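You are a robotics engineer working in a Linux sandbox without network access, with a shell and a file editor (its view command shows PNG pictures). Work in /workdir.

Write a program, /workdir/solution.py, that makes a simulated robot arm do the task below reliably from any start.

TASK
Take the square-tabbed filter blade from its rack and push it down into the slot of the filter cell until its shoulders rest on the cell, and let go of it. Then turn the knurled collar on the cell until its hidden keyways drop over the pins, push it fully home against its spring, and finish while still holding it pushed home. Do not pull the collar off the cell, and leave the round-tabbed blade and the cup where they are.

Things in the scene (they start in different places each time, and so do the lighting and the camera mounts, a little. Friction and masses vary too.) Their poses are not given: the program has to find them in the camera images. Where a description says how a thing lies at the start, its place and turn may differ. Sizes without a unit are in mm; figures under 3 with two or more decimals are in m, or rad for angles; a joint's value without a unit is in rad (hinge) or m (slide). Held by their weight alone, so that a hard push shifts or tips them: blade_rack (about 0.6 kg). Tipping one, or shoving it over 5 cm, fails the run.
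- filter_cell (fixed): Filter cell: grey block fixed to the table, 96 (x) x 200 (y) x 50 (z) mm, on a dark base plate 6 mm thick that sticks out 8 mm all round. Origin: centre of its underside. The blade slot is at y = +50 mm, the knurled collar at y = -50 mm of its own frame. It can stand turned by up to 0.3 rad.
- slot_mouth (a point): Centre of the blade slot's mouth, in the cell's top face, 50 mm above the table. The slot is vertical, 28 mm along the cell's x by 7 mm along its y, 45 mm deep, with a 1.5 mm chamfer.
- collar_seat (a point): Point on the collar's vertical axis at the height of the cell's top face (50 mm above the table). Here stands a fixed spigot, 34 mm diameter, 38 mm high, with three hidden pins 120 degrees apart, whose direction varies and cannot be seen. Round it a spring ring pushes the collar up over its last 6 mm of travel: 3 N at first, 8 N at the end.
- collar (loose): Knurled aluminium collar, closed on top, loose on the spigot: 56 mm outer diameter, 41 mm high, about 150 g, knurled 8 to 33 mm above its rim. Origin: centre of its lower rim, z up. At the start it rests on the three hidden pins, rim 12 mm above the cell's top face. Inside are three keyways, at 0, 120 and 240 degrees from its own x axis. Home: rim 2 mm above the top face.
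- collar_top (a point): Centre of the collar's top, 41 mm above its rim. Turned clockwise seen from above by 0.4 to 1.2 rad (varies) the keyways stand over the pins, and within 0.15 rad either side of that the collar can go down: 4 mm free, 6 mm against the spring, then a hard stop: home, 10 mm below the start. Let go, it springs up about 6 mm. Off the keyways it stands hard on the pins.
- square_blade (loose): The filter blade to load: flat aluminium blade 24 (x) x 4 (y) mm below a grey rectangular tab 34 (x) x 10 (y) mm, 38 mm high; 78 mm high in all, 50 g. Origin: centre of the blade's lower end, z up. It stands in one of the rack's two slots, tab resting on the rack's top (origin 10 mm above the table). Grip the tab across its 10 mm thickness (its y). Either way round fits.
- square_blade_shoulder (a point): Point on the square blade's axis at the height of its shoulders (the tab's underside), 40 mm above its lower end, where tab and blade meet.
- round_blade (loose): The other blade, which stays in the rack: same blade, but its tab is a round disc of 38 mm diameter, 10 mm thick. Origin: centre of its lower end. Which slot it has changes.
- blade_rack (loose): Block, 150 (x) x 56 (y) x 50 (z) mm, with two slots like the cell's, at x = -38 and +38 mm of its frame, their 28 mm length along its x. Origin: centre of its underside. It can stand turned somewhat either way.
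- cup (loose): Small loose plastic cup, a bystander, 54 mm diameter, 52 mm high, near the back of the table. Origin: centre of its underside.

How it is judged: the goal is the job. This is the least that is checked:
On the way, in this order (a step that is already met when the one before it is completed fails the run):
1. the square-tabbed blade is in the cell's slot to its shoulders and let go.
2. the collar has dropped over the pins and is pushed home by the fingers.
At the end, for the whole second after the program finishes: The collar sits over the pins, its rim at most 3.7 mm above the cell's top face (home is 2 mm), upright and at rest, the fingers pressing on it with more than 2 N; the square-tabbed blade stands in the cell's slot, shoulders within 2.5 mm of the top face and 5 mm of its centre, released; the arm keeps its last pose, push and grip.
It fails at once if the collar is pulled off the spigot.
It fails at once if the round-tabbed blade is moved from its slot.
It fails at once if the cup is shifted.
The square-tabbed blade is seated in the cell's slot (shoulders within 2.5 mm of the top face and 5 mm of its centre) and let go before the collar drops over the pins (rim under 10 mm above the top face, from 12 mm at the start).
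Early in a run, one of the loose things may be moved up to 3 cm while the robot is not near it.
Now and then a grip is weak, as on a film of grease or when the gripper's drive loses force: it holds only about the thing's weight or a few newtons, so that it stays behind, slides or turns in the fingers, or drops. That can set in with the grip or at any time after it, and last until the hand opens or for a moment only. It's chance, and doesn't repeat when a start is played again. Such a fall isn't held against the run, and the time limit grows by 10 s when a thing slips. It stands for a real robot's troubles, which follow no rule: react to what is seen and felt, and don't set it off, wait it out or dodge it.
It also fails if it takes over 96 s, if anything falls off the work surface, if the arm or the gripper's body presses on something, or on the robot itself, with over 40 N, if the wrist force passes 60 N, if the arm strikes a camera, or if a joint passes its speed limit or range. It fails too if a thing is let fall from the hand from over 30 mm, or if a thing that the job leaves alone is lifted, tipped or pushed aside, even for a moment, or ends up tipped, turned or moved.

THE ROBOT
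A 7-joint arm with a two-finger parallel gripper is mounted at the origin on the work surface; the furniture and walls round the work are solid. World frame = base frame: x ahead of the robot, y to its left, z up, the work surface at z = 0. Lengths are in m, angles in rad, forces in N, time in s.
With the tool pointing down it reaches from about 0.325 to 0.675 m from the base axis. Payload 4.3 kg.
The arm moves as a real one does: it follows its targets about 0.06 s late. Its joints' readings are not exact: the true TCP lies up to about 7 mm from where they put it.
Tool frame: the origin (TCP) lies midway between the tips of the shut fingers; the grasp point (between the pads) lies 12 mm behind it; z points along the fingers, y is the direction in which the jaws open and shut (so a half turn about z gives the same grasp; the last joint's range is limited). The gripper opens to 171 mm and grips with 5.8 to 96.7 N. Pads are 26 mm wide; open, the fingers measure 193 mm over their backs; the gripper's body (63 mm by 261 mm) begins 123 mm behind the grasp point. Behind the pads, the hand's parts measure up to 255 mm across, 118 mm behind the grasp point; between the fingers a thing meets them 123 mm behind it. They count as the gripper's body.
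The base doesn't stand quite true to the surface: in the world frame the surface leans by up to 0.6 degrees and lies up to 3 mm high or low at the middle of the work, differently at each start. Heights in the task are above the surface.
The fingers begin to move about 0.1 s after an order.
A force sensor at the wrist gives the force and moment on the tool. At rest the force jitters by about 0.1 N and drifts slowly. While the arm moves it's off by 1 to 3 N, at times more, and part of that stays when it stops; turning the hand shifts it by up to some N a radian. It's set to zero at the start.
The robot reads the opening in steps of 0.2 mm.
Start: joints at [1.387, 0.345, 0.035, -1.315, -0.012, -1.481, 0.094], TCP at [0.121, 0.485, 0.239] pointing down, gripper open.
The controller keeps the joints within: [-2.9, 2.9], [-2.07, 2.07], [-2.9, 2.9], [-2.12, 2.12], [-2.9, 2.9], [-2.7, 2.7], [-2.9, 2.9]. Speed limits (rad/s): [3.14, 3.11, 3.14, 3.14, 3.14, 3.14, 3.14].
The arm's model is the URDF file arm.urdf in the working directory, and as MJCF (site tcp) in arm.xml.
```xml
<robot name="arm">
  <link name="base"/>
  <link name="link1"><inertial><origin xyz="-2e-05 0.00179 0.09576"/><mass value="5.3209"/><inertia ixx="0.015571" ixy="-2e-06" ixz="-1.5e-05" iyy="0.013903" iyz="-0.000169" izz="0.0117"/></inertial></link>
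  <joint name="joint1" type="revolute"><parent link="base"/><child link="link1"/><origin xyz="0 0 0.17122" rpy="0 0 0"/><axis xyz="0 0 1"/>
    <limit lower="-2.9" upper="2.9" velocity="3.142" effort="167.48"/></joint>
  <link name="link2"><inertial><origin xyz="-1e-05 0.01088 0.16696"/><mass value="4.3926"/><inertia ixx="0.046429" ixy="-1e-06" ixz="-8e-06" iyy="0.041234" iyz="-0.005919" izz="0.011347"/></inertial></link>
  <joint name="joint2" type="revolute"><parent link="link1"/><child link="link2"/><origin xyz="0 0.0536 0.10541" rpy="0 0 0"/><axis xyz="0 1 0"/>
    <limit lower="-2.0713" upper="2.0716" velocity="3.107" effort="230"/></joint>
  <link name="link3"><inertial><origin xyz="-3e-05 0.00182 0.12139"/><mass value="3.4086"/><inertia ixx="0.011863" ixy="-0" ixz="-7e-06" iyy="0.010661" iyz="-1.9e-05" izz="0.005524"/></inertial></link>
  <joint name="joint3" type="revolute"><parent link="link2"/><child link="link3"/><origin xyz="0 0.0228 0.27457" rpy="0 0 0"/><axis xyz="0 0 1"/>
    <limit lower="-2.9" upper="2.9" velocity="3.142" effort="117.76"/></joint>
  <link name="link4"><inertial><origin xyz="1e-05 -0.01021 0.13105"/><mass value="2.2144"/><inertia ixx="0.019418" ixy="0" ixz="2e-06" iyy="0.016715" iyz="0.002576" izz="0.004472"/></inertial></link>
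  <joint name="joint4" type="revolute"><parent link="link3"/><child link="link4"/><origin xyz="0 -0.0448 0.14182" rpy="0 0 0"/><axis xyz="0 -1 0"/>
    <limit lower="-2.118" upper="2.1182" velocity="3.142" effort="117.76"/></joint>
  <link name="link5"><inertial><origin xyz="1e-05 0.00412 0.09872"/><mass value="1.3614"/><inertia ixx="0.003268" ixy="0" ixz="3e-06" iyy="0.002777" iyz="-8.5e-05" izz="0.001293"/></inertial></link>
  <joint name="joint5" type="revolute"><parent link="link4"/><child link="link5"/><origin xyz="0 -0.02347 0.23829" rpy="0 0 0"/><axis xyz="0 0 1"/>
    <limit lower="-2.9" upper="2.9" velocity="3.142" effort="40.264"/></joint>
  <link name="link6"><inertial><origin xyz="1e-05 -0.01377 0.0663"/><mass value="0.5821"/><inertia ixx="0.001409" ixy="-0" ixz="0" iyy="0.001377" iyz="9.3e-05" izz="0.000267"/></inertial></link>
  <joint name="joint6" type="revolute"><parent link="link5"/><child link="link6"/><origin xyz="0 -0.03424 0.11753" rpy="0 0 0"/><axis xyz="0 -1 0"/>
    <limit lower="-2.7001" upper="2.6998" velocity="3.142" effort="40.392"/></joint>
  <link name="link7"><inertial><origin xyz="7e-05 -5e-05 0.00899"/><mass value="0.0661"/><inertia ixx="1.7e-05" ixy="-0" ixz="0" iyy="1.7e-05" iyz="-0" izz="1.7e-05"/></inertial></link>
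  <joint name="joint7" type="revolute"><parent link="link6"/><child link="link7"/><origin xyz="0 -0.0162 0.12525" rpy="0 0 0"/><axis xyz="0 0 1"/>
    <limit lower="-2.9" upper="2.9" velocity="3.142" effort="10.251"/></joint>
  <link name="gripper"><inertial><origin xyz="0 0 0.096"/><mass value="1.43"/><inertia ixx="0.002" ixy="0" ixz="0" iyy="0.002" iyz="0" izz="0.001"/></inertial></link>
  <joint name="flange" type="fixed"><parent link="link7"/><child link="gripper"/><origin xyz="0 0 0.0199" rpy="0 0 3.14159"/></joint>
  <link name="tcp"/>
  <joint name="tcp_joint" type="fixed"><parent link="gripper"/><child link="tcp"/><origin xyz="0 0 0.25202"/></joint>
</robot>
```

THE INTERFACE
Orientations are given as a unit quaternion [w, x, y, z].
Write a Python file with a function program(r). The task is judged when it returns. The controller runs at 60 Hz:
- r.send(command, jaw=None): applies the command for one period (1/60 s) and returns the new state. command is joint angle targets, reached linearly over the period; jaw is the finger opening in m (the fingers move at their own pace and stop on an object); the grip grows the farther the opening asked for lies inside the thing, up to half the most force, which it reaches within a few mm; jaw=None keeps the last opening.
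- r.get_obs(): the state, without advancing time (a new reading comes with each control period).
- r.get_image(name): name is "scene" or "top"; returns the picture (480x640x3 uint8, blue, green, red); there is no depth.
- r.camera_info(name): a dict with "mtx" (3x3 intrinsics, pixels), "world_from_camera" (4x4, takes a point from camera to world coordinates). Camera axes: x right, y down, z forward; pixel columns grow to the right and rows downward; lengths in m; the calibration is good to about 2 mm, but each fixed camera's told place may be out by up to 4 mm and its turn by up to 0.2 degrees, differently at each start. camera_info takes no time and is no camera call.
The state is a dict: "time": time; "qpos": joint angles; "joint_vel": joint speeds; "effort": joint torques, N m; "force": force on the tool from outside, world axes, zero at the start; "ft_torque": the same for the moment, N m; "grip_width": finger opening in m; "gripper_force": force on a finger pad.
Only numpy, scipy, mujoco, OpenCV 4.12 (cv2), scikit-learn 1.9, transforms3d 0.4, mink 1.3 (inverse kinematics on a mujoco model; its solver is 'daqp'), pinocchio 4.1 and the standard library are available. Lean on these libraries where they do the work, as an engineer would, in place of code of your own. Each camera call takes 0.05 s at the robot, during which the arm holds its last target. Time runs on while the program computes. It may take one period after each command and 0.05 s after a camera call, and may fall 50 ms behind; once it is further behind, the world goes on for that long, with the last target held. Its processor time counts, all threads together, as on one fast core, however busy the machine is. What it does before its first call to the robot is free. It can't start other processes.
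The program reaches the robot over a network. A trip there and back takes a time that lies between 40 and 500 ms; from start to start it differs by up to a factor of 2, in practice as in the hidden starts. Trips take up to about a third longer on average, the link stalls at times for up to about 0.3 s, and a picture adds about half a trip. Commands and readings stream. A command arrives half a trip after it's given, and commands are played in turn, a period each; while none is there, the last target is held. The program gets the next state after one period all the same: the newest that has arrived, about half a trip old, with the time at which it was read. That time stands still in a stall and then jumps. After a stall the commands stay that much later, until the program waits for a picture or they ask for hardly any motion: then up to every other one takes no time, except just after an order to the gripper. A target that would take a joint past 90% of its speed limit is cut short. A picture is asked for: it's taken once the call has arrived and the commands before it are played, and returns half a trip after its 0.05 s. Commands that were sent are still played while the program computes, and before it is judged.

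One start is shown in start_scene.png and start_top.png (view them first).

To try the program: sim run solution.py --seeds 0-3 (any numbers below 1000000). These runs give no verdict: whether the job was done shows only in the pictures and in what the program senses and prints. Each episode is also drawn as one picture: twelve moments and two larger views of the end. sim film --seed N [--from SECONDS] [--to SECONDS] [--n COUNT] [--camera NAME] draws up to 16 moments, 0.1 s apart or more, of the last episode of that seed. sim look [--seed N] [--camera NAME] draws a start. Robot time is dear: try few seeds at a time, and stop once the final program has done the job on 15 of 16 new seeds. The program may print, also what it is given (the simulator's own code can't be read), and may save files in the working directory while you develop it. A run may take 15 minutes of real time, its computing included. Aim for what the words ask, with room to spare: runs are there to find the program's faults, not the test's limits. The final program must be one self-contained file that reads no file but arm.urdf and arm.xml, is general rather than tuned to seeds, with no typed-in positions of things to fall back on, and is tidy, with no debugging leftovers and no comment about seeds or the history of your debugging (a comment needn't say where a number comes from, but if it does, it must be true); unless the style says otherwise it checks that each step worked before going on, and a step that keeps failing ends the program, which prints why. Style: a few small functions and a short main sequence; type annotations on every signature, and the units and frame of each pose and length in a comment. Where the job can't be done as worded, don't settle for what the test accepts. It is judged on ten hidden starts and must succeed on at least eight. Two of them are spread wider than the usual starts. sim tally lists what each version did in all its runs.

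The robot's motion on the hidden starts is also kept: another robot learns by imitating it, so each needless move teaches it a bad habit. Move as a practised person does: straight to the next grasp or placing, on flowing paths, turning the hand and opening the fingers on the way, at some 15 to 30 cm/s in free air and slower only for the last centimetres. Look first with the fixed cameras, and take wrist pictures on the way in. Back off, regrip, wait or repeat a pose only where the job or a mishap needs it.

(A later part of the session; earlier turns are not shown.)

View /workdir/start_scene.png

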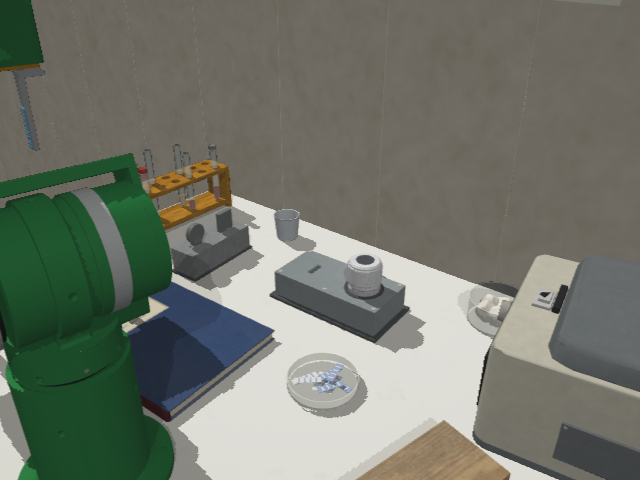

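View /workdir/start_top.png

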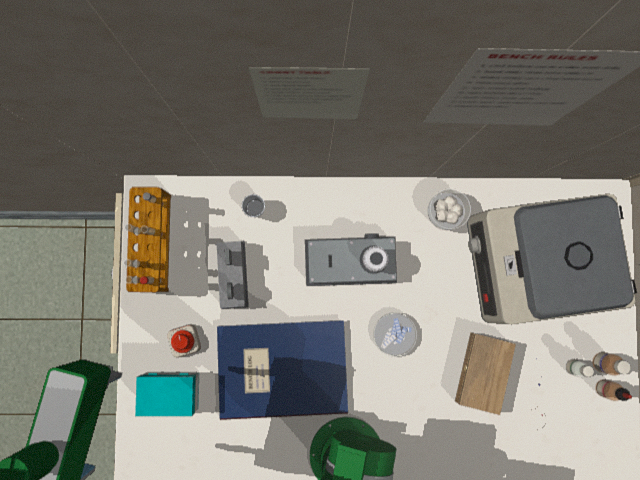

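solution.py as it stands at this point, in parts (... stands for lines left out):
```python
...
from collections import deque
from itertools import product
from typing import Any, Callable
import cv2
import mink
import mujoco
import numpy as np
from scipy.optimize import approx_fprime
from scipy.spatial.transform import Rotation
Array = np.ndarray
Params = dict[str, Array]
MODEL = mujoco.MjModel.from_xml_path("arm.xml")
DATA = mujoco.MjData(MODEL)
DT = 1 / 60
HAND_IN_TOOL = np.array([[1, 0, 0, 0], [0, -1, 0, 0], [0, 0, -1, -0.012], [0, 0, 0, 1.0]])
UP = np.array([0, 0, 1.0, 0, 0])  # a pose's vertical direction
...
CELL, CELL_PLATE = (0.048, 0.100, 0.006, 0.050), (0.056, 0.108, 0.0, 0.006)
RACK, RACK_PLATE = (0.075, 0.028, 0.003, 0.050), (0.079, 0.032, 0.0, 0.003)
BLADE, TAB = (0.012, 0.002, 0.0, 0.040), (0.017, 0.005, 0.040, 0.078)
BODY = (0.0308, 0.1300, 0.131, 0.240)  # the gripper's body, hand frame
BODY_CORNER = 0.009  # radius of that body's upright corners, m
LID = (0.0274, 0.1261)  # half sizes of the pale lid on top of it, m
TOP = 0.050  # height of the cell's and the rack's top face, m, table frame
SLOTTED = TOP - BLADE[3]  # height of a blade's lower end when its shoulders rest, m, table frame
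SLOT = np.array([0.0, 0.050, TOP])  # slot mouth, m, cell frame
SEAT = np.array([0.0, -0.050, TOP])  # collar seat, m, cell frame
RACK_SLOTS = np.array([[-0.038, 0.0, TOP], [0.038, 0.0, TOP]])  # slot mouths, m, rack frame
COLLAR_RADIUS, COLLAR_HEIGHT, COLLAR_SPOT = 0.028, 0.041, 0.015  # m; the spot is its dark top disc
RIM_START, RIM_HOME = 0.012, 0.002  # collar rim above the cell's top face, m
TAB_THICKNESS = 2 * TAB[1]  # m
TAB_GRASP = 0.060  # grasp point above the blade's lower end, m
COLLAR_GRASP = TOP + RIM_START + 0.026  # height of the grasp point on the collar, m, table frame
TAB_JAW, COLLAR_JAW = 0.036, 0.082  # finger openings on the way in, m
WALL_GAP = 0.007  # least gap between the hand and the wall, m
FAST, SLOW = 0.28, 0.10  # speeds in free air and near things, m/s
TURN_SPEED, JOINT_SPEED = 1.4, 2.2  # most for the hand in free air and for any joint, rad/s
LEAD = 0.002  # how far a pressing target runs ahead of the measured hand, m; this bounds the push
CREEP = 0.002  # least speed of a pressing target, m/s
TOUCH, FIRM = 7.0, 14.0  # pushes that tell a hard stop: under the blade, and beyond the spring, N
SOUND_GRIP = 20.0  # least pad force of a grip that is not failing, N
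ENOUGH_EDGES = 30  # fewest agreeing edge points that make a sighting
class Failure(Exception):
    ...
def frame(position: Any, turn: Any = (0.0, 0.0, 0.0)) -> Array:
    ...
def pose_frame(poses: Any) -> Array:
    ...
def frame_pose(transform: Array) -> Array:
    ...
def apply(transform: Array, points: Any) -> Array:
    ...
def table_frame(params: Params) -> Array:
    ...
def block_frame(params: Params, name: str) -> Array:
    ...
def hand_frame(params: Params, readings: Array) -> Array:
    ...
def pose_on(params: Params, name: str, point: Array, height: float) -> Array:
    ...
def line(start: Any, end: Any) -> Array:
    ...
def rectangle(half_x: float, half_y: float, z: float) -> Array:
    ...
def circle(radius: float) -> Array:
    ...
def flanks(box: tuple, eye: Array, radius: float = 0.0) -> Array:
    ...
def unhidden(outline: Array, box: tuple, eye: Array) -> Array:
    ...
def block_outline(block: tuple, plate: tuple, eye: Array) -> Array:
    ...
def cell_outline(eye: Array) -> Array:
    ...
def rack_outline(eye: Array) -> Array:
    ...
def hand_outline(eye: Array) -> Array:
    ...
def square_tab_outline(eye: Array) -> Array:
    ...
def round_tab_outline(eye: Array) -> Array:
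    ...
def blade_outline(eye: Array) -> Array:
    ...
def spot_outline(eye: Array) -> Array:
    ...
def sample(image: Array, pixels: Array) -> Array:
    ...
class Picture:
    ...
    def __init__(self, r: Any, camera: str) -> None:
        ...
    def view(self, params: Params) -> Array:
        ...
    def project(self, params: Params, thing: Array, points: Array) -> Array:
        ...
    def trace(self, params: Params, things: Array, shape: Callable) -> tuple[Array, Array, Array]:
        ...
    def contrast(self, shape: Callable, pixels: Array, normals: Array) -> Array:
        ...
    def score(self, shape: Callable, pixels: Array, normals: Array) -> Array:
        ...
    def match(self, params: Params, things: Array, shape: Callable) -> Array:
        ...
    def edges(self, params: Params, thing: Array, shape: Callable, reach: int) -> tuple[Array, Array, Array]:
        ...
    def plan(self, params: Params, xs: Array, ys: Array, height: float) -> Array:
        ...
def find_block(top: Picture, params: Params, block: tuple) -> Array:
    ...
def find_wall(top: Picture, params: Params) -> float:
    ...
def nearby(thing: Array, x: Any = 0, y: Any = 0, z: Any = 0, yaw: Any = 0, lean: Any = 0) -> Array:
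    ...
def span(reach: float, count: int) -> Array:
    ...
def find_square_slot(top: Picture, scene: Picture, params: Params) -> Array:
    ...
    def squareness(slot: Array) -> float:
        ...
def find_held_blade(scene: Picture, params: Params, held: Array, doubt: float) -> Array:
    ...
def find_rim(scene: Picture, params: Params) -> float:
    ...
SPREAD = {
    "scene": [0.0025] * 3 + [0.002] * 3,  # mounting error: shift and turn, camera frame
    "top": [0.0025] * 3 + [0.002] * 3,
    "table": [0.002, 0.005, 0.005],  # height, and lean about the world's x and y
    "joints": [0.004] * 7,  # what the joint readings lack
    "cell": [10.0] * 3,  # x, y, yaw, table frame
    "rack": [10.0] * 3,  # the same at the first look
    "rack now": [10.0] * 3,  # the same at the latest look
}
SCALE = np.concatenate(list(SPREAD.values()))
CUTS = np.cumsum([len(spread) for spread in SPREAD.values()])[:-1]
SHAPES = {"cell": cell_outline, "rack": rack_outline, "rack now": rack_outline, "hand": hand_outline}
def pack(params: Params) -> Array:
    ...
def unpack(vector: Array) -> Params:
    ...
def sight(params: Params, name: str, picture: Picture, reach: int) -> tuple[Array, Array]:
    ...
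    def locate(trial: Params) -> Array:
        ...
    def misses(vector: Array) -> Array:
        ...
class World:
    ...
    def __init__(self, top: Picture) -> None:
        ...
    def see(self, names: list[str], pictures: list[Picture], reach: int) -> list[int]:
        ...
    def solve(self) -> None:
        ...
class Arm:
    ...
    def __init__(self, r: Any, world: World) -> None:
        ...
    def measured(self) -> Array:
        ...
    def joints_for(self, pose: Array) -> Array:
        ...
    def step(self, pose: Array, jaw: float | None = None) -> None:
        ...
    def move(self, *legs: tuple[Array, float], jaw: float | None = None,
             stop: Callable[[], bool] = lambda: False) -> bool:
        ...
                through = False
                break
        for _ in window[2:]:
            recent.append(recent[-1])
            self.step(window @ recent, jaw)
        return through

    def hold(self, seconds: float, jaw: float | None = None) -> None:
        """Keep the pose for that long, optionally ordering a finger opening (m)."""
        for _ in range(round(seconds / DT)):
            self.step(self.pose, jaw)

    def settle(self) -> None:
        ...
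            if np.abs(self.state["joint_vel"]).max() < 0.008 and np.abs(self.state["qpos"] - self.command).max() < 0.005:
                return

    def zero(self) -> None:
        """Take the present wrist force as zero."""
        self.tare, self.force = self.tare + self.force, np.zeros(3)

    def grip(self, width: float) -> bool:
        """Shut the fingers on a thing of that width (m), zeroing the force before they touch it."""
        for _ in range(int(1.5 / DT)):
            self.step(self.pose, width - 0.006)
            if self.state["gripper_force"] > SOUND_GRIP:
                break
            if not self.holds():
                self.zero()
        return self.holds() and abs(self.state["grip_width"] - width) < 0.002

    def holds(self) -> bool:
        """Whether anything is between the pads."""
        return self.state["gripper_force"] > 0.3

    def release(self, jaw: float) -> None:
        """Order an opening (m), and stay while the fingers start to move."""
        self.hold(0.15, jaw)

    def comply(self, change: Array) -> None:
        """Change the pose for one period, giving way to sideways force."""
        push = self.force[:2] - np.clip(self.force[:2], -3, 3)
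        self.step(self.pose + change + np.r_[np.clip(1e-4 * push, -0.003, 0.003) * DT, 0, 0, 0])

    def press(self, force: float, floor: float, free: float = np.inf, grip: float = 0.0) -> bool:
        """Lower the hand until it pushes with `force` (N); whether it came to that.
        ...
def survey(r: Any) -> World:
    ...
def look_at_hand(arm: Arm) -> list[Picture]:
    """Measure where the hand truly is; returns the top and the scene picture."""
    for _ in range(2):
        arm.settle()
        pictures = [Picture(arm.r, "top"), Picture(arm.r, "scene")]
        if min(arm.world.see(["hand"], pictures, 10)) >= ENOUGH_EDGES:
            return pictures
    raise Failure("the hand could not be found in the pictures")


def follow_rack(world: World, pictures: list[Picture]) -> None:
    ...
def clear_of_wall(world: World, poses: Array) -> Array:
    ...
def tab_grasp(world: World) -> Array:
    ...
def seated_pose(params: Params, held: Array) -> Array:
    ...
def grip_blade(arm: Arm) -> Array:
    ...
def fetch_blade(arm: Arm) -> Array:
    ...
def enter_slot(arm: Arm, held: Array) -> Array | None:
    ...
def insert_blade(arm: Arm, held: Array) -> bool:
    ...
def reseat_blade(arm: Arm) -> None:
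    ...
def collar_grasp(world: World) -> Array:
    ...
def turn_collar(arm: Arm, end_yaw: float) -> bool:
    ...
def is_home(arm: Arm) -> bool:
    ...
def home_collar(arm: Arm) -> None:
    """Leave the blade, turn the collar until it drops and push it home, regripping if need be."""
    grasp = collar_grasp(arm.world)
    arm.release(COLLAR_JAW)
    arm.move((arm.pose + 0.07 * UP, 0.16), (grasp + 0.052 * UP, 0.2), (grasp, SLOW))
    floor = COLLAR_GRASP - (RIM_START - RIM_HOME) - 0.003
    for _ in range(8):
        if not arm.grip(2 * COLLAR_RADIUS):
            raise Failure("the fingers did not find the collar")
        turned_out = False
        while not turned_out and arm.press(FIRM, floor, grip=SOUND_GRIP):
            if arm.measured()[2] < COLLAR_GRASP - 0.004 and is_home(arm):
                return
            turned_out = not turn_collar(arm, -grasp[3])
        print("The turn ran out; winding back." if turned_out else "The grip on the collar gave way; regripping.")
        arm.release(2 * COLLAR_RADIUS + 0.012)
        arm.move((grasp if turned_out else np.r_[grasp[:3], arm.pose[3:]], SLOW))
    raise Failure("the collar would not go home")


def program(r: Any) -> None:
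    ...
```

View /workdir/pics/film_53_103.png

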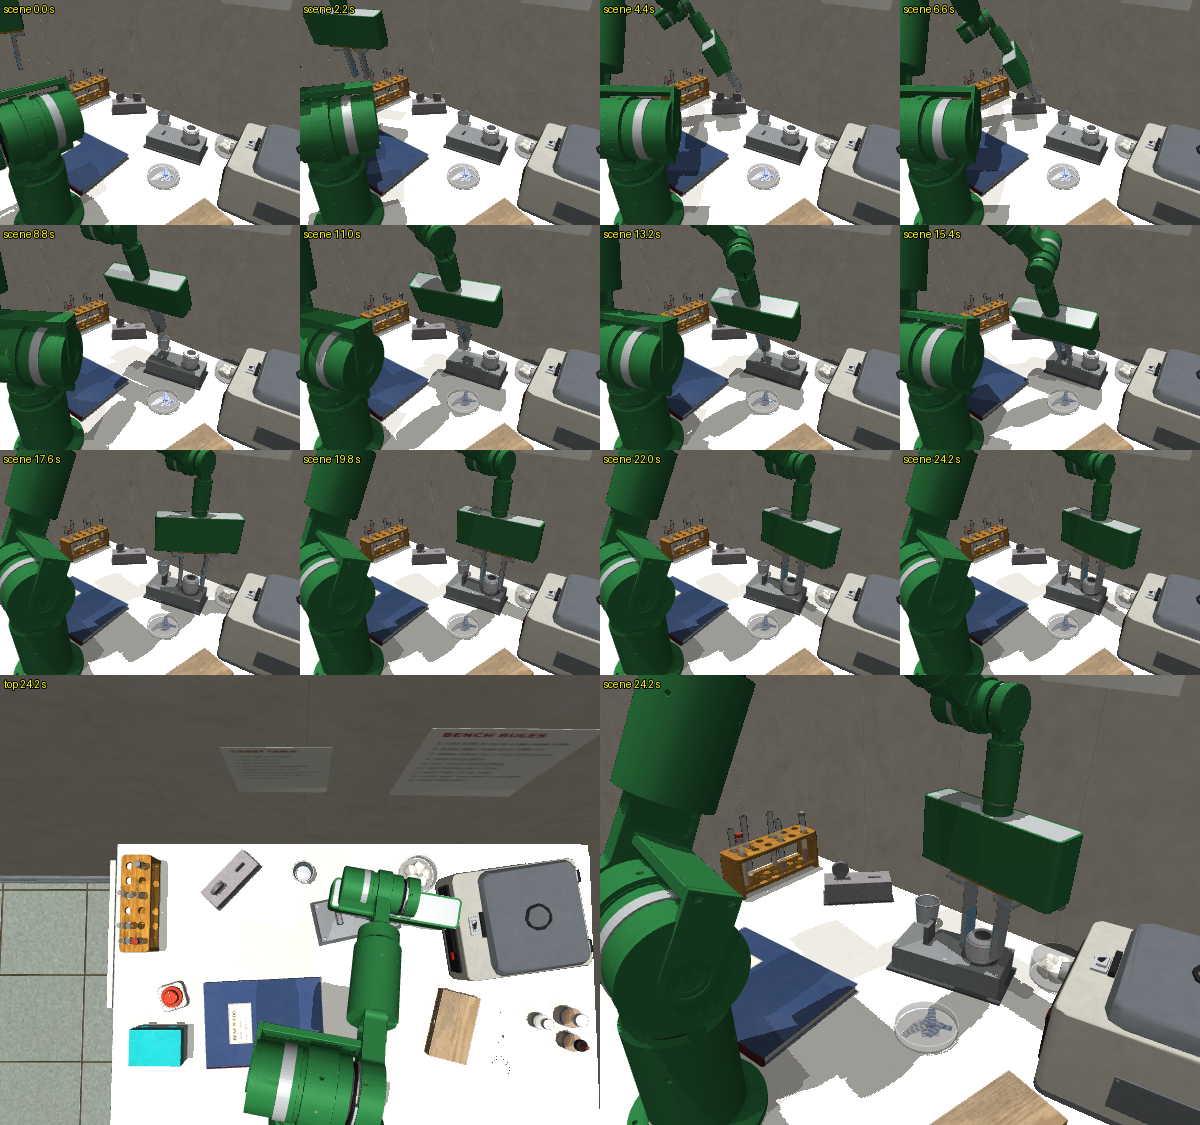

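```bash
cd /workdir; python - <<'E'
s=open('solution.py').read()
def rep(a,b):
    global s
    assert s.count(a)==1,a
    s=s.replace(a,b)
def between(a,b,new):
    global s
    i=s.index(a); j=s.index(b,i); s=s[:i]+new+s[j:]
between('    def hold(self','    def zero','''    def hold(self, seconds: float, jaw: float | None = None, until: Callable[[], bool] = lambda: False) -> None:
        """Keep the pose for that long or until a condition holds, optionally ordering an opening (m)."""
        for _ in range(round(seconds / DT)):
            if until():
                return
            self.step(self.pose, jaw)

    def at_rest(self) -> bool:
        """Whether the readings show the arm still and on its target."""
        return np.abs(self.state["joint_vel"]).max() < 0.008 and np.abs(self.state["qpos"] - self.command).max() < 0.005

''')
rep('arm.settle()','arm.hold(1.2, until=arm.at_rest)')
between('    def grip(self','    def holds','''    def grip(self, width: float) -> bool:
        """Shut the fingers on a thing of that width (m), anew if the grip is weak; whether it is there."""
        for _ in range(4):
            self.hold(1.0, until=lambda: not self.holds())
            for _ in range(round(1.5 / DT)):
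                self.zero()
                self.step(self.pose, width - 0.006)
                if self.holds():
                    break
            tight = self.state["time"] + 0.1
            self.hold(0.5, until=lambda: self.state["gripper_force"] > SOUND_GRIP or self.state["time"] > tight)
            if not self.holds() or abs(self.state["grip_width"] - width) > 0.002:
                return False
            if self.state["gripper_force"] > SOUND_GRIP:
                return True
            print("The grip is weak; gripping anew.")
            self.release(width + 0.010)
        raise Failure("the gripper gives no sound grip")

''')
rep('''    floor = COLLAR_GRASP - (RIM_START - RIM_HOME) - 0.003
''','''    travel = 0.0  # how far the collar may be able to sink, m: not at all before it has been turned
''')
rep('arm.press(FIRM, floor, grip=SOUND_GRIP)','arm.press(FIRM, COLLAR_GRASP - travel - 0.003, grip=SOUND_GRIP)')
rep('turned_out = not turn_collar(arm, -grasp[3])','turned_out, travel = not turn_collar(arm, -grasp[3]), RIM_START - RIM_HOME')
open('solution.py','w').write(s)
E
awk 'length>120{print FILENAME":"NR}' solution.py; wc -l solution.py; sed -n '1,60p;205,700p' solution.py
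```

```text
754 solution.py
"""Load the square-tabbed blade into the filter cell, then turn the collar and push it home.

Lengths are in m, angles in rad, forces in N and times in s. A frame is a 4x4 matrix. The table
frame is the world (base) frame tipped and raised so that z = 0 is the true work surface. The hand
frame has its origin at the grasp point, z up along the fingers and y along the jaws. A pose is
[x, y, z, yaw, lean] in the table frame; lean tips a thing about its own y axis, top towards -x.

Neither the cameras nor the joint readings are exact enough for the slot, so the edges of the
cell, the rack and the gripper's body are measured in both cameras and all errors fitted together.
"""
from collections import deque
from itertools import product
from typing import Any, Callable

import cv2
import mink
import mujoco
import numpy as np
from scipy.optimize import approx_fprime
from scipy.spatial.transform import Rotation

Array = np.ndarray
Params = dict[str, Array]

MODEL = mujoco.MjModel.from_xml_path("arm.xml")
DATA = mujoco.MjData(MODEL)
DT = 1 / 60
HAND_IN_TOOL = np.array([[1, 0, 0, 0], [0, -1, 0, 0], [0, 0, -1, -0.012], [0, 0, 0, 1.0]])
UP = np.array([0, 0, 1.0, 0, 0])  # a pose's vertical direction

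# Boxes: half length (x), half width (y), bottom and top (z), m, in the thing's own frame.
CELL, CELL_PLATE = (0.048, 0.100, 0.006, 0.050), (0.056, 0.108, 0.0, 0.006)
RACK, RACK_PLATE = (0.075, 0.028, 0.003, 0.050), (0.079, 0.032, 0.0, 0.003)
BLADE, TAB = (0.012, 0.002, 0.0, 0.040), (0.017, 0.005, 0.040, 0.078)
BODY = (0.0308, 0.1300, 0.131, 0.240)  # the gripper's body, hand frame
BODY_CORNER = 0.009  # radius of that body's upright corners, m
LID = (0.0274, 0.1261)  # half sizes of the pale lid on top of it, m

TOP = 0.050  # height of the cell's and the rack's top face, m, table frame
SLOTTED = TOP - BLADE[3]  # height of a blade's lower end when its shoulders rest, m, table frame
SLOT = np.array([0.0, 0.050, TOP])  # slot mouth, m, cell frame
SEAT = np.array([0.0, -0.050, TOP])  # collar seat, m, cell frame
RACK_SLOTS = np.array([[-0.038, 0.0, TOP], [0.038, 0.0, TOP]])  # slot mouths, m, rack frame
COLLAR_RADIUS, COLLAR_HEIGHT, COLLAR_SPOT = 0.028, 0.041, 0.015  # m; the spot is its dark top disc
RIM_START, RIM_HOME = 0.012, 0.002  # collar rim above the cell's top face, m

TAB_THICKNESS = 2 * TAB[1]  # m
TAB_GRASP = 0.060  # grasp point above the blade's lower end, m
COLLAR_GRASP = TOP + RIM_START + 0.026  # height of the grasp point on the collar, m, table frame
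TAB_JAW, COLLAR_JAW = 0.036, 0.082  # finger openings on the way in, m
WALL_GAP = 0.007  # least gap between the hand and the wall, m
FAST, SLOW = 0.28, 0.10  # speeds in free air and near things, m/s
TURN_SPEED, JOINT_SPEED = 1.4, 2.2  # most for the hand in free air and for any joint, rad/s
LEAD = 0.002  # how far a pressing target runs ahead of the measured hand, m; this bounds the push
CREEP = 0.002  # least speed of a pressing target, m/s
TOUCH, FIRM = 7.0, 14.0  # pushes that tell a hard stop: under the blade, and beyond the spring, N
SOUND_GRIP = 20.0  # least pad force of a grip that is not failing, N
ENOUGH_EDGES = 30  # fewest agreeing edge points that make a sighting




def spot_outline(eye: Array) -> Array:
    """The dark disc on the collar, collar frame, running with the bright metal on its left."""
    return circle(COLLAR_SPOT)[:, ::-1] + [0.0, 0.0, COLLAR_HEIGHT]


# ---------------------------------------------------------------- pictures

def sample(image: Array, pixels: Array) -> Array:
    """Image values at an (n, m, 2) array of pixel positions."""
    return cv2.remap(image, pixels.astype(np.float32), None, cv2.INTER_LINEAR,
                     borderMode=cv2.BORDER_REPLICATE)


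class Picture:
    """One camera picture with its told calibration and the joint readings that go with it."""

    def __init__(self, r: Any, camera: str) -> None:
        self.colour = r.get_image(camera).astype(np.float32)
        blue, green, red = cv2.split(self.colour)
        self.grey, self.green = (blue + green + red) / 3, green - np.maximum(blue, red)
        self.colour[self.green > 18] = np.nan  # the green robot's edges are not a thing's edges
        self.camera, self.info, self.readings = camera, r.camera_info(camera), r.get_obs()["qpos"]

    def view(self, params: Params) -> Array:
        """The table frame in the camera frame, with the estimated mounting error."""
        error = params[self.camera]
        return np.linalg.solve(self.info["world_from_camera"] @ frame(error[:3], error[3:]), table_frame(params))

    def project(self, params: Params, thing: Array, points: Array) -> Array:
        """Pixel positions of points (m) given in the frame, or each of the frames, `thing`."""
        rays = apply(self.view(params) @ thing, points) @ self.info["mtx"].T
        return rays[..., :2] / rays[..., 2:]

    def trace(self, params: Params, things: Array, shape: Callable) -> tuple[Array, Array, Array]:
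        """A shape's edge points (m), and their pixels and left-hand normals in each of the frames."""
        outline = shape(np.linalg.inv(self.view(params) @ things[len(things) // 2])[:3, 3])
        pixels = self.project(params, things, outline[:, 0])
        normals = (self.project(params, things, outline[:, 1]) - pixels) @ [[0, -1], [1, 0]]
        return outline[:, 0], pixels, normals / np.linalg.norm(normals, axis=-1, keepdims=True)

    def contrast(self, shape: Callable, pixels: Array, normals: Array) -> Array:
        """Size of the step across a shape's edges; where its sense is known, only that sense counts."""
        image = {hand_outline: self.green, spot_outline: self.grey}.get(shape, self.colour)
        step = sample(image, pixels + 0.6 * normals) - sample(image, pixels - 0.6 * normals)
        return np.fmax(np.sqrt(np.mean(step ** 2, axis=2)) if image is self.colour else step, 0)

    def score(self, shape: Callable, pixels: Array, normals: Array) -> Array:
        """How well each placing of a shape lies on edges, 0 to 1."""
        steps = self.contrast(shape, pixels, normals)
        return np.mean(steps / (steps + 8), axis=1)

    def match(self, params: Params, things: Array, shape: Callable) -> Array:
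        """Score of a shape in each of the candidate frames (table frame)."""
        return self.score(shape, *self.trace(params, things, shape)[1:])

    def edges(self, params: Params, thing: Array, shape: Callable, reach: int) -> tuple[Array, Array, Array]:
        """A shape's points (m), measured pixels and normals, sought within `reach` pixels."""
        points, pixels, normals = self.trace(params, thing[None], shape)
        slid = pixels + np.mgrid[-reach:reach + 1, -reach:reach + 1].reshape(2, -1).T[:, None]
        pixels = slid[self.score(shape, slid, normals).argmax()]
        offsets = np.linspace(-1.6, 1.6, 17)
        steps = self.contrast(shape, pixels + offsets[:, None, None] * normals, normals)
        peak = steps.max(axis=0)
        weights = np.maximum(steps - 0.75 * peak, 0) + 1e-9
        pixels = pixels + (offsets @ weights / weights.sum(axis=0))[:, None] * normals[0]
        clear = (peak > 6) & (np.maximum(steps[0], steps[-1]) < 0.75 * peak)
        return points[clear], pixels[clear], normals[0, clear]

    def plan(self, params: Params, xs: Array, ys: Array, height: float) -> Array:
        """Log brightness on a level grid (m, table frame), rows along x and columns along y."""
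        grid = np.stack(np.broadcast_arrays(xs[:, None], ys, height), axis=-1)
        return np.log(sample(self.grey, self.project(params, np.eye(4), grid)) + 20)


def find_block(top: Picture, params: Params, block: tuple) -> Array:
    """Rough [x, y, yaw] (table frame) of a block, from the rim of its top face."""
    step = 0.002
    xs, ys = np.arange(0.25, 0.69, step), np.arange(-0.35, 0.55, step)  # the reach ahead of the arm
    plan = cv2.GaussianBlur(top.plan(params, xs, ys, TOP), (0, 0), 0.7)
    rows, columns = round(block[0] / step), round(block[1] / step)
    found = []
    for yaw in np.arange(-1.1, 1.11, 0.05):
        turn = cv2.getRotationMatrix2D((len(ys) / 2, len(xs) / 2), -np.degrees(yaw), 1)
        turned = cv2.warpAffine(plan, turn, plan.shape[::-1], borderMode=cv2.BORDER_REPLICATE)
        lead = np.abs(cv2.Sobel(turned, -1, 0, 1)) - np.abs(cv2.Sobel(turned, -1, 1, 0))
        ends = cv2.blur(np.clip(lead, 0, 0.4), (2 * columns, 1))
        sides = cv2.blur(np.clip(-lead, 0, 0.4), (1, 2 * rows))
        scores = (np.roll(ends, rows, 0) * np.roll(ends, -rows, 0)
                  * np.roll(sides, columns, 1) * np.roll(sides, -columns, 1))
        _, score, _, spot = cv2.minMaxLoc(scores)
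        column, row = cv2.invertAffineTransform(turn) @ [*spot, 1]
        found.append((score, xs[0] + step * row, ys[0] + step * column, yaw))
    return np.array(max(found)[1:])


def find_wall(top: Picture, params: Params) -> float:
    """x (m, table frame) of the wall: where the bright table ends."""
    xs = np.arange(0.5, 0.9, 0.001)
    profile = np.median(top.plan(params, xs, np.linspace(-0.2, 0.4, 60), 0.0), axis=1)
    return float(xs[2 + np.argmin(profile[4:] - profile[:-4])])


def nearby(thing: Array, x: Any = 0, y: Any = 0, z: Any = 0, yaw: Any = 0, lean: Any = 0) -> Array:
    """Frames offset from `thing` by every mix of the given values (m, rad, its own frame)."""
    return thing @ pose_frame(np.stack(np.meshgrid(x, y, z, yaw, lean, indexing="ij"), axis=-1).reshape(-1, 5))


def span(reach: float, count: int) -> Array:
    """Evenly spaced values from -reach to +reach."""
    return np.linspace(-reach, reach, count)


def find_square_slot(top: Picture, scene: Picture, params: Params) -> Array:
    """The rack slot (m, rack frame) whose tab has the square's outline and its evenly lit flat faces."""
    along = span(0.012, 11)[:, None]
    crown, end = along * [1, 0, 0] + [0, 0, TAB[3]], along * [0, 0, 1] + [-TAB[0], 0, 0.061]  # m, blade frame

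    def squareness(slot: Array) -> float:
        blade = pose_frame([pose_on(params, "rack", slot, SLOTTED)])
        blades = nearby(blade[0], x=span(0.002, 5), y=span(0.001, 3))
        square, disc = (scene.match(params, blades, shape).max() for shape in (square_tab_outline, round_tab_outline))
        shading = [np.ptp(sample(picture.grey, picture.project(params, blade, points)))
                   for picture, points in ((top, crown), (scene, crown), (scene, end))]
        return 10 * (square - disc) - np.log1p(shading).sum()

    return max(RACK_SLOTS, key=squareness)


def find_held_blade(scene: Picture, params: Params, held: Array, doubt: float) -> Array:
    """The blade's frame in the hand frame: `held`, unless the picture shows that it has slipped.

    A slide downwards is readily believed; one sideways, or a turn, must score `doubt` better.
    """
    grasp = frame([0, 0, TAB_GRASP])
    slips = nearby(np.eye(4), x=span(0.004, 5), z=np.linspace(-0.03, 0, 31), lean=span(0.3, 21))
    blades = held @ grasp @ slips @ np.linalg.inv(grasp)
    scores = scene.match(params, hand_frame(params, scene.readings) @ blades, blade_outline)
    across, down, turned = (np.abs(slips[:, row, column]) > 1e-6 for row, column in ((0, 3), (2, 3), (0, 2)))
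    return blades[np.argmax(scores - 0.04 * down - doubt * across - doubt * turned)]


def find_rim(scene: Picture, params: Params) -> float:
    """Height (m) of the collar's rim above the cell's top face."""
    seat = pose_frame(pose_on(params, "cell", SEAT, TOP))
    collars = nearby(seat, z=np.arange(-0.002, 0.016, 0.00025))
    return float(collars[scene.match(params, collars, spot_outline).argmax(), 2, 3] - TOP)


# ---------------------------------------------------------------- the estimate

# What is estimated, with the spread expected of it (m, rad).
SPREAD = {
    "scene": [0.0025] * 3 + [0.002] * 3,  # mounting error: shift and turn, camera frame
    "top": [0.0025] * 3 + [0.002] * 3,
    "table": [0.002, 0.005, 0.005],  # height, and lean about the world's x and y
    "joints": [0.004] * 7,  # what the joint readings lack
    "cell": [10.0] * 3,  # x, y, yaw, table frame
    "rack": [10.0] * 3,  # the same at the first look
    "rack now": [10.0] * 3,  # the same at the latest look
}
SCALE = np.concatenate(list(SPREAD.values()))
CUTS = np.cumsum([len(spread) for spread in SPREAD.values()])[:-1]
SHAPES = {"cell": cell_outline, "rack": rack_outline, "rack now": rack_outline, "hand": hand_outline}


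def pack(params: Params) -> Array:
    """One vector from the named parameters."""
    return np.concatenate([params[name] for name in SPREAD])


def unpack(vector: Array) -> Params:
    """Named parameters from one vector."""
    return dict(zip(SPREAD, np.split(vector, CUTS)))


def sight(params: Params, name: str, picture: Picture, reach: int) -> tuple[Array, Array]:
    """Linear equations (pixels) that a thing's edges in a picture put on the parameter vector."""
    def locate(trial: Params) -> Array:
        return hand_frame(trial, picture.readings) if name == "hand" else block_frame(trial, name)

    def misses(vector: Array) -> Array:
        trial = unpack(vector)
        return np.sum((picture.project(trial, locate(trial), points) - pixels) * normals, axis=1)

    points, pixels, normals = picture.edges(params, locate(params), SHAPES[name], reach)
    now = pack(params)
    slopes = approx_fprime(now, misses, 1e-6)
    return slopes, slopes @ now - misses(now)


class World:
    """Robust least-squares estimate of the cameras, the arm's errors and the things."""

    def __init__(self, top: Picture) -> None:
        self.top, self.params = top, unpack(np.zeros(len(SCALE)))
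        self.params.update(cell=find_block(top, self.params, CELL), rack=find_block(top, self.params, RACK))
        self.equations: dict[tuple[str, Any], tuple[Array, Array]] = {}
        self.square_slot = np.zeros(3)  # where the square-tabbed blade starts, m, rack frame

    def see(self, names: list[str], pictures: list[Picture], reach: int) -> list[int]:
        """Take in things that lie within `reach` pixels of where they are expected.

        Returns how many edge points agree with the new estimate, for each thing in each picture.
        A block's new sighting replaces its old one; every sighting of the hand is kept.
        """
        for pixels in (reach, 0):
            new = {(name, picture if name == "hand" else picture.camera): sight(self.params, name, picture, pixels)
                   for name, picture in product(names, pictures)}
            self.equations.update(new)
            self.solve()
        return [int(np.sum(np.abs(slopes @ pack(self.params) - values) < 0.7)) for slopes, values in new.values()]

    def solve(self) -> None:
        """Fit the parameters, giving ever less weight to edges that disagree."""
        slopes, values = map(np.concatenate, zip(*self.equations.values()))
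        weights = np.ones(len(values))
        prior = np.where(SCALE > 1, pack(self.params), 0) / SCALE ** 2  # blocks stay put until seen
        for tolerance in (2.0, 1.0, 0.5, 0.5, 0.5):  # pixels
            weighted = slopes.T * weights
            vector = np.linalg.solve(weighted @ slopes + np.diag(SCALE ** -2), weighted @ values + prior)
            weights = 1 / (1 + ((slopes @ vector - values) / tolerance) ** 2)
        self.params = unpack(vector)


# ---------------------------------------------------------------- the arm

class Arm:
    """Streams hand poses to the robot, corrected by the world estimate."""

    def __init__(self, r: Any, world: World) -> None:
        self.r, self.world, self.params = r, world, world.params
        self.state = r.get_obs()
        self.command = np.array(self.state["qpos"])
        self.bridge = np.zeros(7)  # what is left of the jump that a new estimate would cause, rad
        self.pose = self.measured()
        self.force = self.tare = np.zeros(3)  # smoothed wrist force less its tare, N, world axes
        self.model = mink.Configuration(MODEL, self.command)
        self.tasks = [mink.FrameTask("tcp", "site", 1.0, 1.0), mink.PostureTask(MODEL, [0, 0, 0.01, 0, 0, 0, 0])]
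        self.tasks[1].set_target(self.command)
        self.limits = [mink.ConfigurationLimit(MODEL, min_distance_from_limits=0.015)]

    def measured(self) -> Array:
        """The hand's pose in the newest state."""
        return frame_pose(hand_frame(self.params, self.state["qpos"]))

    def joints_for(self, pose: Array) -> Array:
        """Joint targets (rad) that put the hand at a pose."""
        tool = table_frame(self.params) @ pose_frame(pose) @ np.linalg.inv(HAND_IN_TOOL)
        self.tasks[0].set_target(mink.SE3.from_matrix(tool))
        for _ in range(2):
            speeds = mink.solve_ik(self.model, self.tasks, DT, "daqp", 1e-6, limits=self.limits)
            self.model.integrate_inplace(speeds, DT)
        if np.linalg.norm(self.tasks[0].compute_error(self.model)) > 0.005:
            raise Failure("a pose is out of reach")
        return self.model.q - self.params["joints"]

    def step(self, pose: Array, jaw: float | None = None) -> None:
        """Command a pose, and optionally a finger opening (m), for one period, or more if a joint needs it."""
        if self.params is not self.world.params:
            self.params = self.world.params
            self.bridge = self.command - self.joints_for(self.pose)
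        self.bridge = self.bridge - np.clip(self.bridge * 0.2, -4e-4, 4e-4)
        target = self.joints_for(pose) + self.bridge
        periods = 1 + int(np.abs(target - self.command).max() / (JOINT_SPEED * DT))
        for command in np.linspace(self.command, target, periods + 1)[1:]:
            self.state = self.r.send(command, jaw)
        self.pose, self.command = pose, target
        self.force = self.force + 0.4 * (self.state["force"] - self.tare - self.force)

    def move(self, *legs: tuple[Array, float], jaw: float | None = None,
             stop: Callable[[], bool] = lambda: False) -> bool:
        """Flow through (pose, speed in m/s) legs with rounded corners; whether it got through.

        If `stop` holds on the way, it brakes to a halt on the path instead.
        """
        window = np.hanning(27) / np.hanning(27).sum()
        path = [self.pose]
        for goal, speed in legs:
            change = goal - path[-1]
            seconds = max(np.linalg.norm(change[:3]) / speed, np.abs(change[3:]).max() / TURN_SPEED)
            path += list(np.linspace(path[-1], goal, int(seconds / DT) + 2)[1:])
        recent, through = deque([self.pose] * len(window), len(window)), True
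        for pose in path[1:]:
            recent.append(pose)
            self.step(window @ recent, jaw)
            if stop():
                through = False
                break
        for _ in window[2:]:
            recent.append(recent[-1])
            self.step(window @ recent, jaw)
        return through

    def hold(self, seconds: float, jaw: float | None = None, until: Callable[[], bool] = lambda: False) -> None:
        """Keep the pose for that long or until a condition holds, optionally ordering an opening (m)."""
        for _ in range(round(seconds / DT)):
            if until():
                return
            self.step(self.pose, jaw)

    def at_rest(self) -> bool:
        """Whether the readings show the arm still and on its target."""
        return np.abs(self.state["joint_vel"]).max() < 0.008 and np.abs(self.state["qpos"] - self.command).max() < 0.005

    def zero(self) -> None:
        """Take the present wrist force as zero."""
        self.tare, self.force = self.tare + self.force, np.zeros(3)

    def grip(self, width: float) -> bool:
        """Shut the fingers on a thing of that width (m), anew if the grip is weak; whether it is there."""
        for _ in range(4):
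            self.hold(1.0, until=lambda: not self.holds())
            for _ in range(round(1.5 / DT)):
                self.zero()
                self.step(self.pose, width - 0.006)
                if self.holds():
                    break
            tight = self.state["time"] + 0.1
            self.hold(0.5, until=lambda: self.state["gripper_force"] > SOUND_GRIP or self.state["time"] > tight)
            if not self.holds() or abs(self.state["grip_width"] - width) > 0.002:
                return False
            if self.state["gripper_force"] > SOUND_GRIP:
                return True
            print("The grip is weak; gripping anew.")
            self.release(width + 0.010)
        raise Failure("the gripper gives no sound grip")

    def holds(self) -> bool:
        """Whether anything is between the pads."""
        return self.state["gripper_force"] > 0.3

    def release(self, jaw: float) -> None:
        """Order an opening (m), and stay while the fingers start to move."""
        self.hold(0.15, jaw)

    def comply(self, change: Array) -> None:
        """Change the pose for one period, giving way to sideways force."""
        push = self.force[:2] - np.clip(self.force[:2], -3, 3)
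        self.step(self.pose + change + np.r_[np.clip(1e-4 * push, -0.003, 0.003) * DT, 0, 0, 0])

    def press(self, force: float, floor: float, free: float = np.inf, grip: float = 0.0) -> bool:
        """Lower the hand until it pushes with `force` (N); whether it came to that.

        It gives up below `floor`, or when the pads press with less than `grip` (N). It goes briskly
        down to `free`, and below that only as fast as the readings show it following, but for a
        creep that breaks the joints' friction. Heights are in m, table frame.
        """
        speed = 0.0
        for _ in range(int(8 / DT)):
            height = self.measured()[2]
            if self.force[2] > force or height < floor or self.state["gripper_force"] < grip:
                break
            creep = CREEP if height - self.pose[2] < 2.5 * LEAD else 0.0
            speed = np.clip(10 * (self.pose[2] - min(free, height - LEAD)), creep, min(speed + 0.4 * DT, 0.06))
            self.comply(-speed * DT * UP)
        return bool(self.force[2] > force)


# ---------------------------------------------------------------- the job

def survey(r: Any) -> World:
    """Find the cell, the rack and the square-tabbed blade."""
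    for _ in range(3):
        top, scene = Picture(r, "top"), Picture(r, "scene")
        world = World(top)
        world.see(["cell", "rack"], [top], 4)
        if min(world.see(["cell", "rack"], [scene, top], 10)) >= ENOUGH_EDGES:
            world.params["rack now"] = world.params["rack"]
            world.square_slot = find_square_slot(top, scene, world.params)
            return world
    raise Failure("the cell and the rack could not be found in both pictures")


def look_at_hand(arm: Arm) -> list[Picture]:
    """Measure where the hand truly is; returns the top and the scene picture."""
    for _ in range(2):
        arm.hold(1.2, until=arm.at_rest)
        pictures = [Picture(arm.r, "top"), Picture(arm.r, "scene")]
        if min(arm.world.see(["hand"], pictures, 10)) >= ENOUGH_EDGES:
            return pictures
    raise Failure("the hand could not be found in the pictures")


def follow_rack(world: World, pictures: list[Picture]) -> None:
    """Find the rack afresh, as it may have been moved."""
    racks = nearby(block_frame(world.params, "rack now"), x=span(0.036, 25), y=span(0.036, 25), yaw=span(0.2, 5))
    scores = sum(picture.match(world.params, racks, lambda eye: rack_outline(eye)[::4]) for picture in pictures)
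    world.params["rack now"] = frame_pose(racks[np.argmax(scores)])[[0, 1, 3]]
    if sum(world.see(["rack now"], pictures, 2)) < 2 * ENOUGH_EDGES:
        raise Failure("the rack could not be found again")


def clear_of_wall(world: World, poses: Array) -> Array:
    """For each hand pose, whether the gripper's body and the wrist keep their gap to the wall."""
    tips = [(BODY[0], BODY[1], BODY[2]), (BODY[0], -BODY[1], BODY[2]), (0.03, 0.035, 0.36), (0.03, -0.035, 0.36)]
    return apply(pose_frame(poses), tips)[..., 0].max(axis=1) + WALL_GAP < find_wall(world.top, world.params)


def tab_grasp(world: World) -> Array:
    """Hand pose on the tab in the rack, leaning as much as the wall asks for here and at the cell."""
    leans = np.arange(0, 0.6, 0.01)[:, None] * [0, 0, 0, 0, 1]
    grasps = pose_on(world.params, "rack now", world.square_slot, SLOTTED + TAB_GRASP) + leans
    seats = pose_on(world.params, "cell", SLOT, SLOTTED + TAB_GRASP) + leans
    grasps = grasps[clear_of_wall(world, grasps) & clear_of_wall(world, seats)]
    if len(grasps) == 0:
        raise Failure("the blade stands too near the wall")
    return grasps[0]


def seated_pose(params: Params, held: Array) -> Array:
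    """Hand pose that seats the blade, whose frame in the hand frame is `held`, in the cell's slot."""
    return frame_pose(pose_frame(pose_on(params, "cell", SLOT, SLOTTED)) @ np.linalg.inv(held))


def grip_blade(arm: Arm) -> Array:
    """Grip the tab in the rack; returns the blade's frame in the hand frame."""
    world = arm.world
    grasp = tab_grasp(world)
    arm.move((grasp + 0.09 * UP, FAST), (grasp + 0.05 * UP, FAST / 2), jaw=TAB_JAW)
    follow_rack(world, look_at_hand(arm))
    grasp = tab_grasp(world)
    arm.move((grasp + 0.04 * UP, SLOW), (grasp, SLOW))
    if not arm.grip(TAB_THICKNESS):
        raise Failure("the blade does not stand in the rack")
    grasp[2] = arm.measured()[2]
    return np.linalg.solve(pose_frame(grasp), pose_frame(pose_on(world.params, "rack now", world.square_slot, SLOTTED)))


def fetch_blade(arm: Arm) -> Array:
    """Bring the blade over the round tab to above the slot; returns its frame in the hand frame."""
    for _ in range(4):
        held = grip_blade(arm)
        seated = seated_pose(arm.world.params, held)
        if arm.move((arm.pose + 0.092 * UP, 0.16), (seated + 0.088 * UP, FAST), (seated + 0.075 * UP, SLOW),
                    stop=lambda: not arm.holds()):
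            return held
        print("The blade left the fingers; going back to the rack.")
    raise Failure("the blade would not stay in the fingers")


def enter_slot(arm: Arm, held: Array) -> Array | None:
    """Lower the blade's end into the slot, feeling round if it misses; returns the seated hand pose."""
    arm.zero()
    for x, y in ((0, 0), (0, 0.002), (0, -0.002), (0.003, 0), (-0.003, 0)):  # m, blade frame
        seated = seated_pose(arm.world.params, held @ frame([x, y, 0]))
        mouth = seated + BLADE[3] * UP
        arm.move((mouth + 0.008 * UP, SLOW), (mouth + 0.002 * UP, SLOW / 2))
        if not arm.press(TOUCH, mouth[2] - 0.003, free=mouth[2]):
            return seated
        print("The blade missed the slot.")
        arm.move((mouth + 0.005 * UP, SLOW))
    return None


def insert_blade(arm: Arm, held: Array) -> bool:
    """Push the blade down into the slot; whether its shoulders were felt to land."""
    for doubt in (0.16, 0.03):
        _, scene = look_at_hand(arm)
        if not arm.holds():
            return False
        seated = enter_slot(arm, find_held_blade(scene, arm.world.params, held, doubt))
        if seated is not None:
            arm.step(arm.pose, TAB_THICKNESS - 0.0005)  # a lighter grip lets the tab slide if it lands early
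            landed = arm.press(TOUCH, seated[2] - 0.003, free=seated[2] + 0.0015)
            return landed and arm.measured()[2] < seated[2] + 0.003
    raise Failure("the blade would not enter the slot")


def reseat_blade(arm: Arm) -> None:
    """After a slip, grip the tab afresh where it should stand in the slot, and press on it."""
    print("The blade slipped; feeling for it in the slot.")
    grasp = pose_on(arm.world.params, "cell", SLOT, SLOTTED + TAB_GRASP)
    grasp[4] = tab_grasp(arm.world)[4]
    for _ in range(3):
        arm.release(TAB_JAW)
        arm.move((grasp + 0.003 * UP, SLOW))
        if not arm.grip(TAB_THICKNESS):
            raise Failure("the blade has fallen and does not stand in the slot")
        if arm.press(TOUCH, grasp[2] - 0.002):
            return
    raise Failure("the blade's shoulders could not be felt on the cell")


def collar_grasp(world: World) -> Array:
    """Hand pose on the collar, wound anticlockwise as far as the turn needs and the wall allows."""
    grasps = np.tile(pose_on(world.params, "cell", SEAT, COLLAR_GRASP), (56, 1))
    grasps[:, 3] = np.linspace(0.65, 0.1, len(grasps))
    grasps = grasps[clear_of_wall(world, grasps)]
    if len(grasps) == 0:
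        raise Failure("the collar stands too near the wall")
    return grasps[0]


def turn_collar(arm: Arm, end_yaw: float) -> bool:
```

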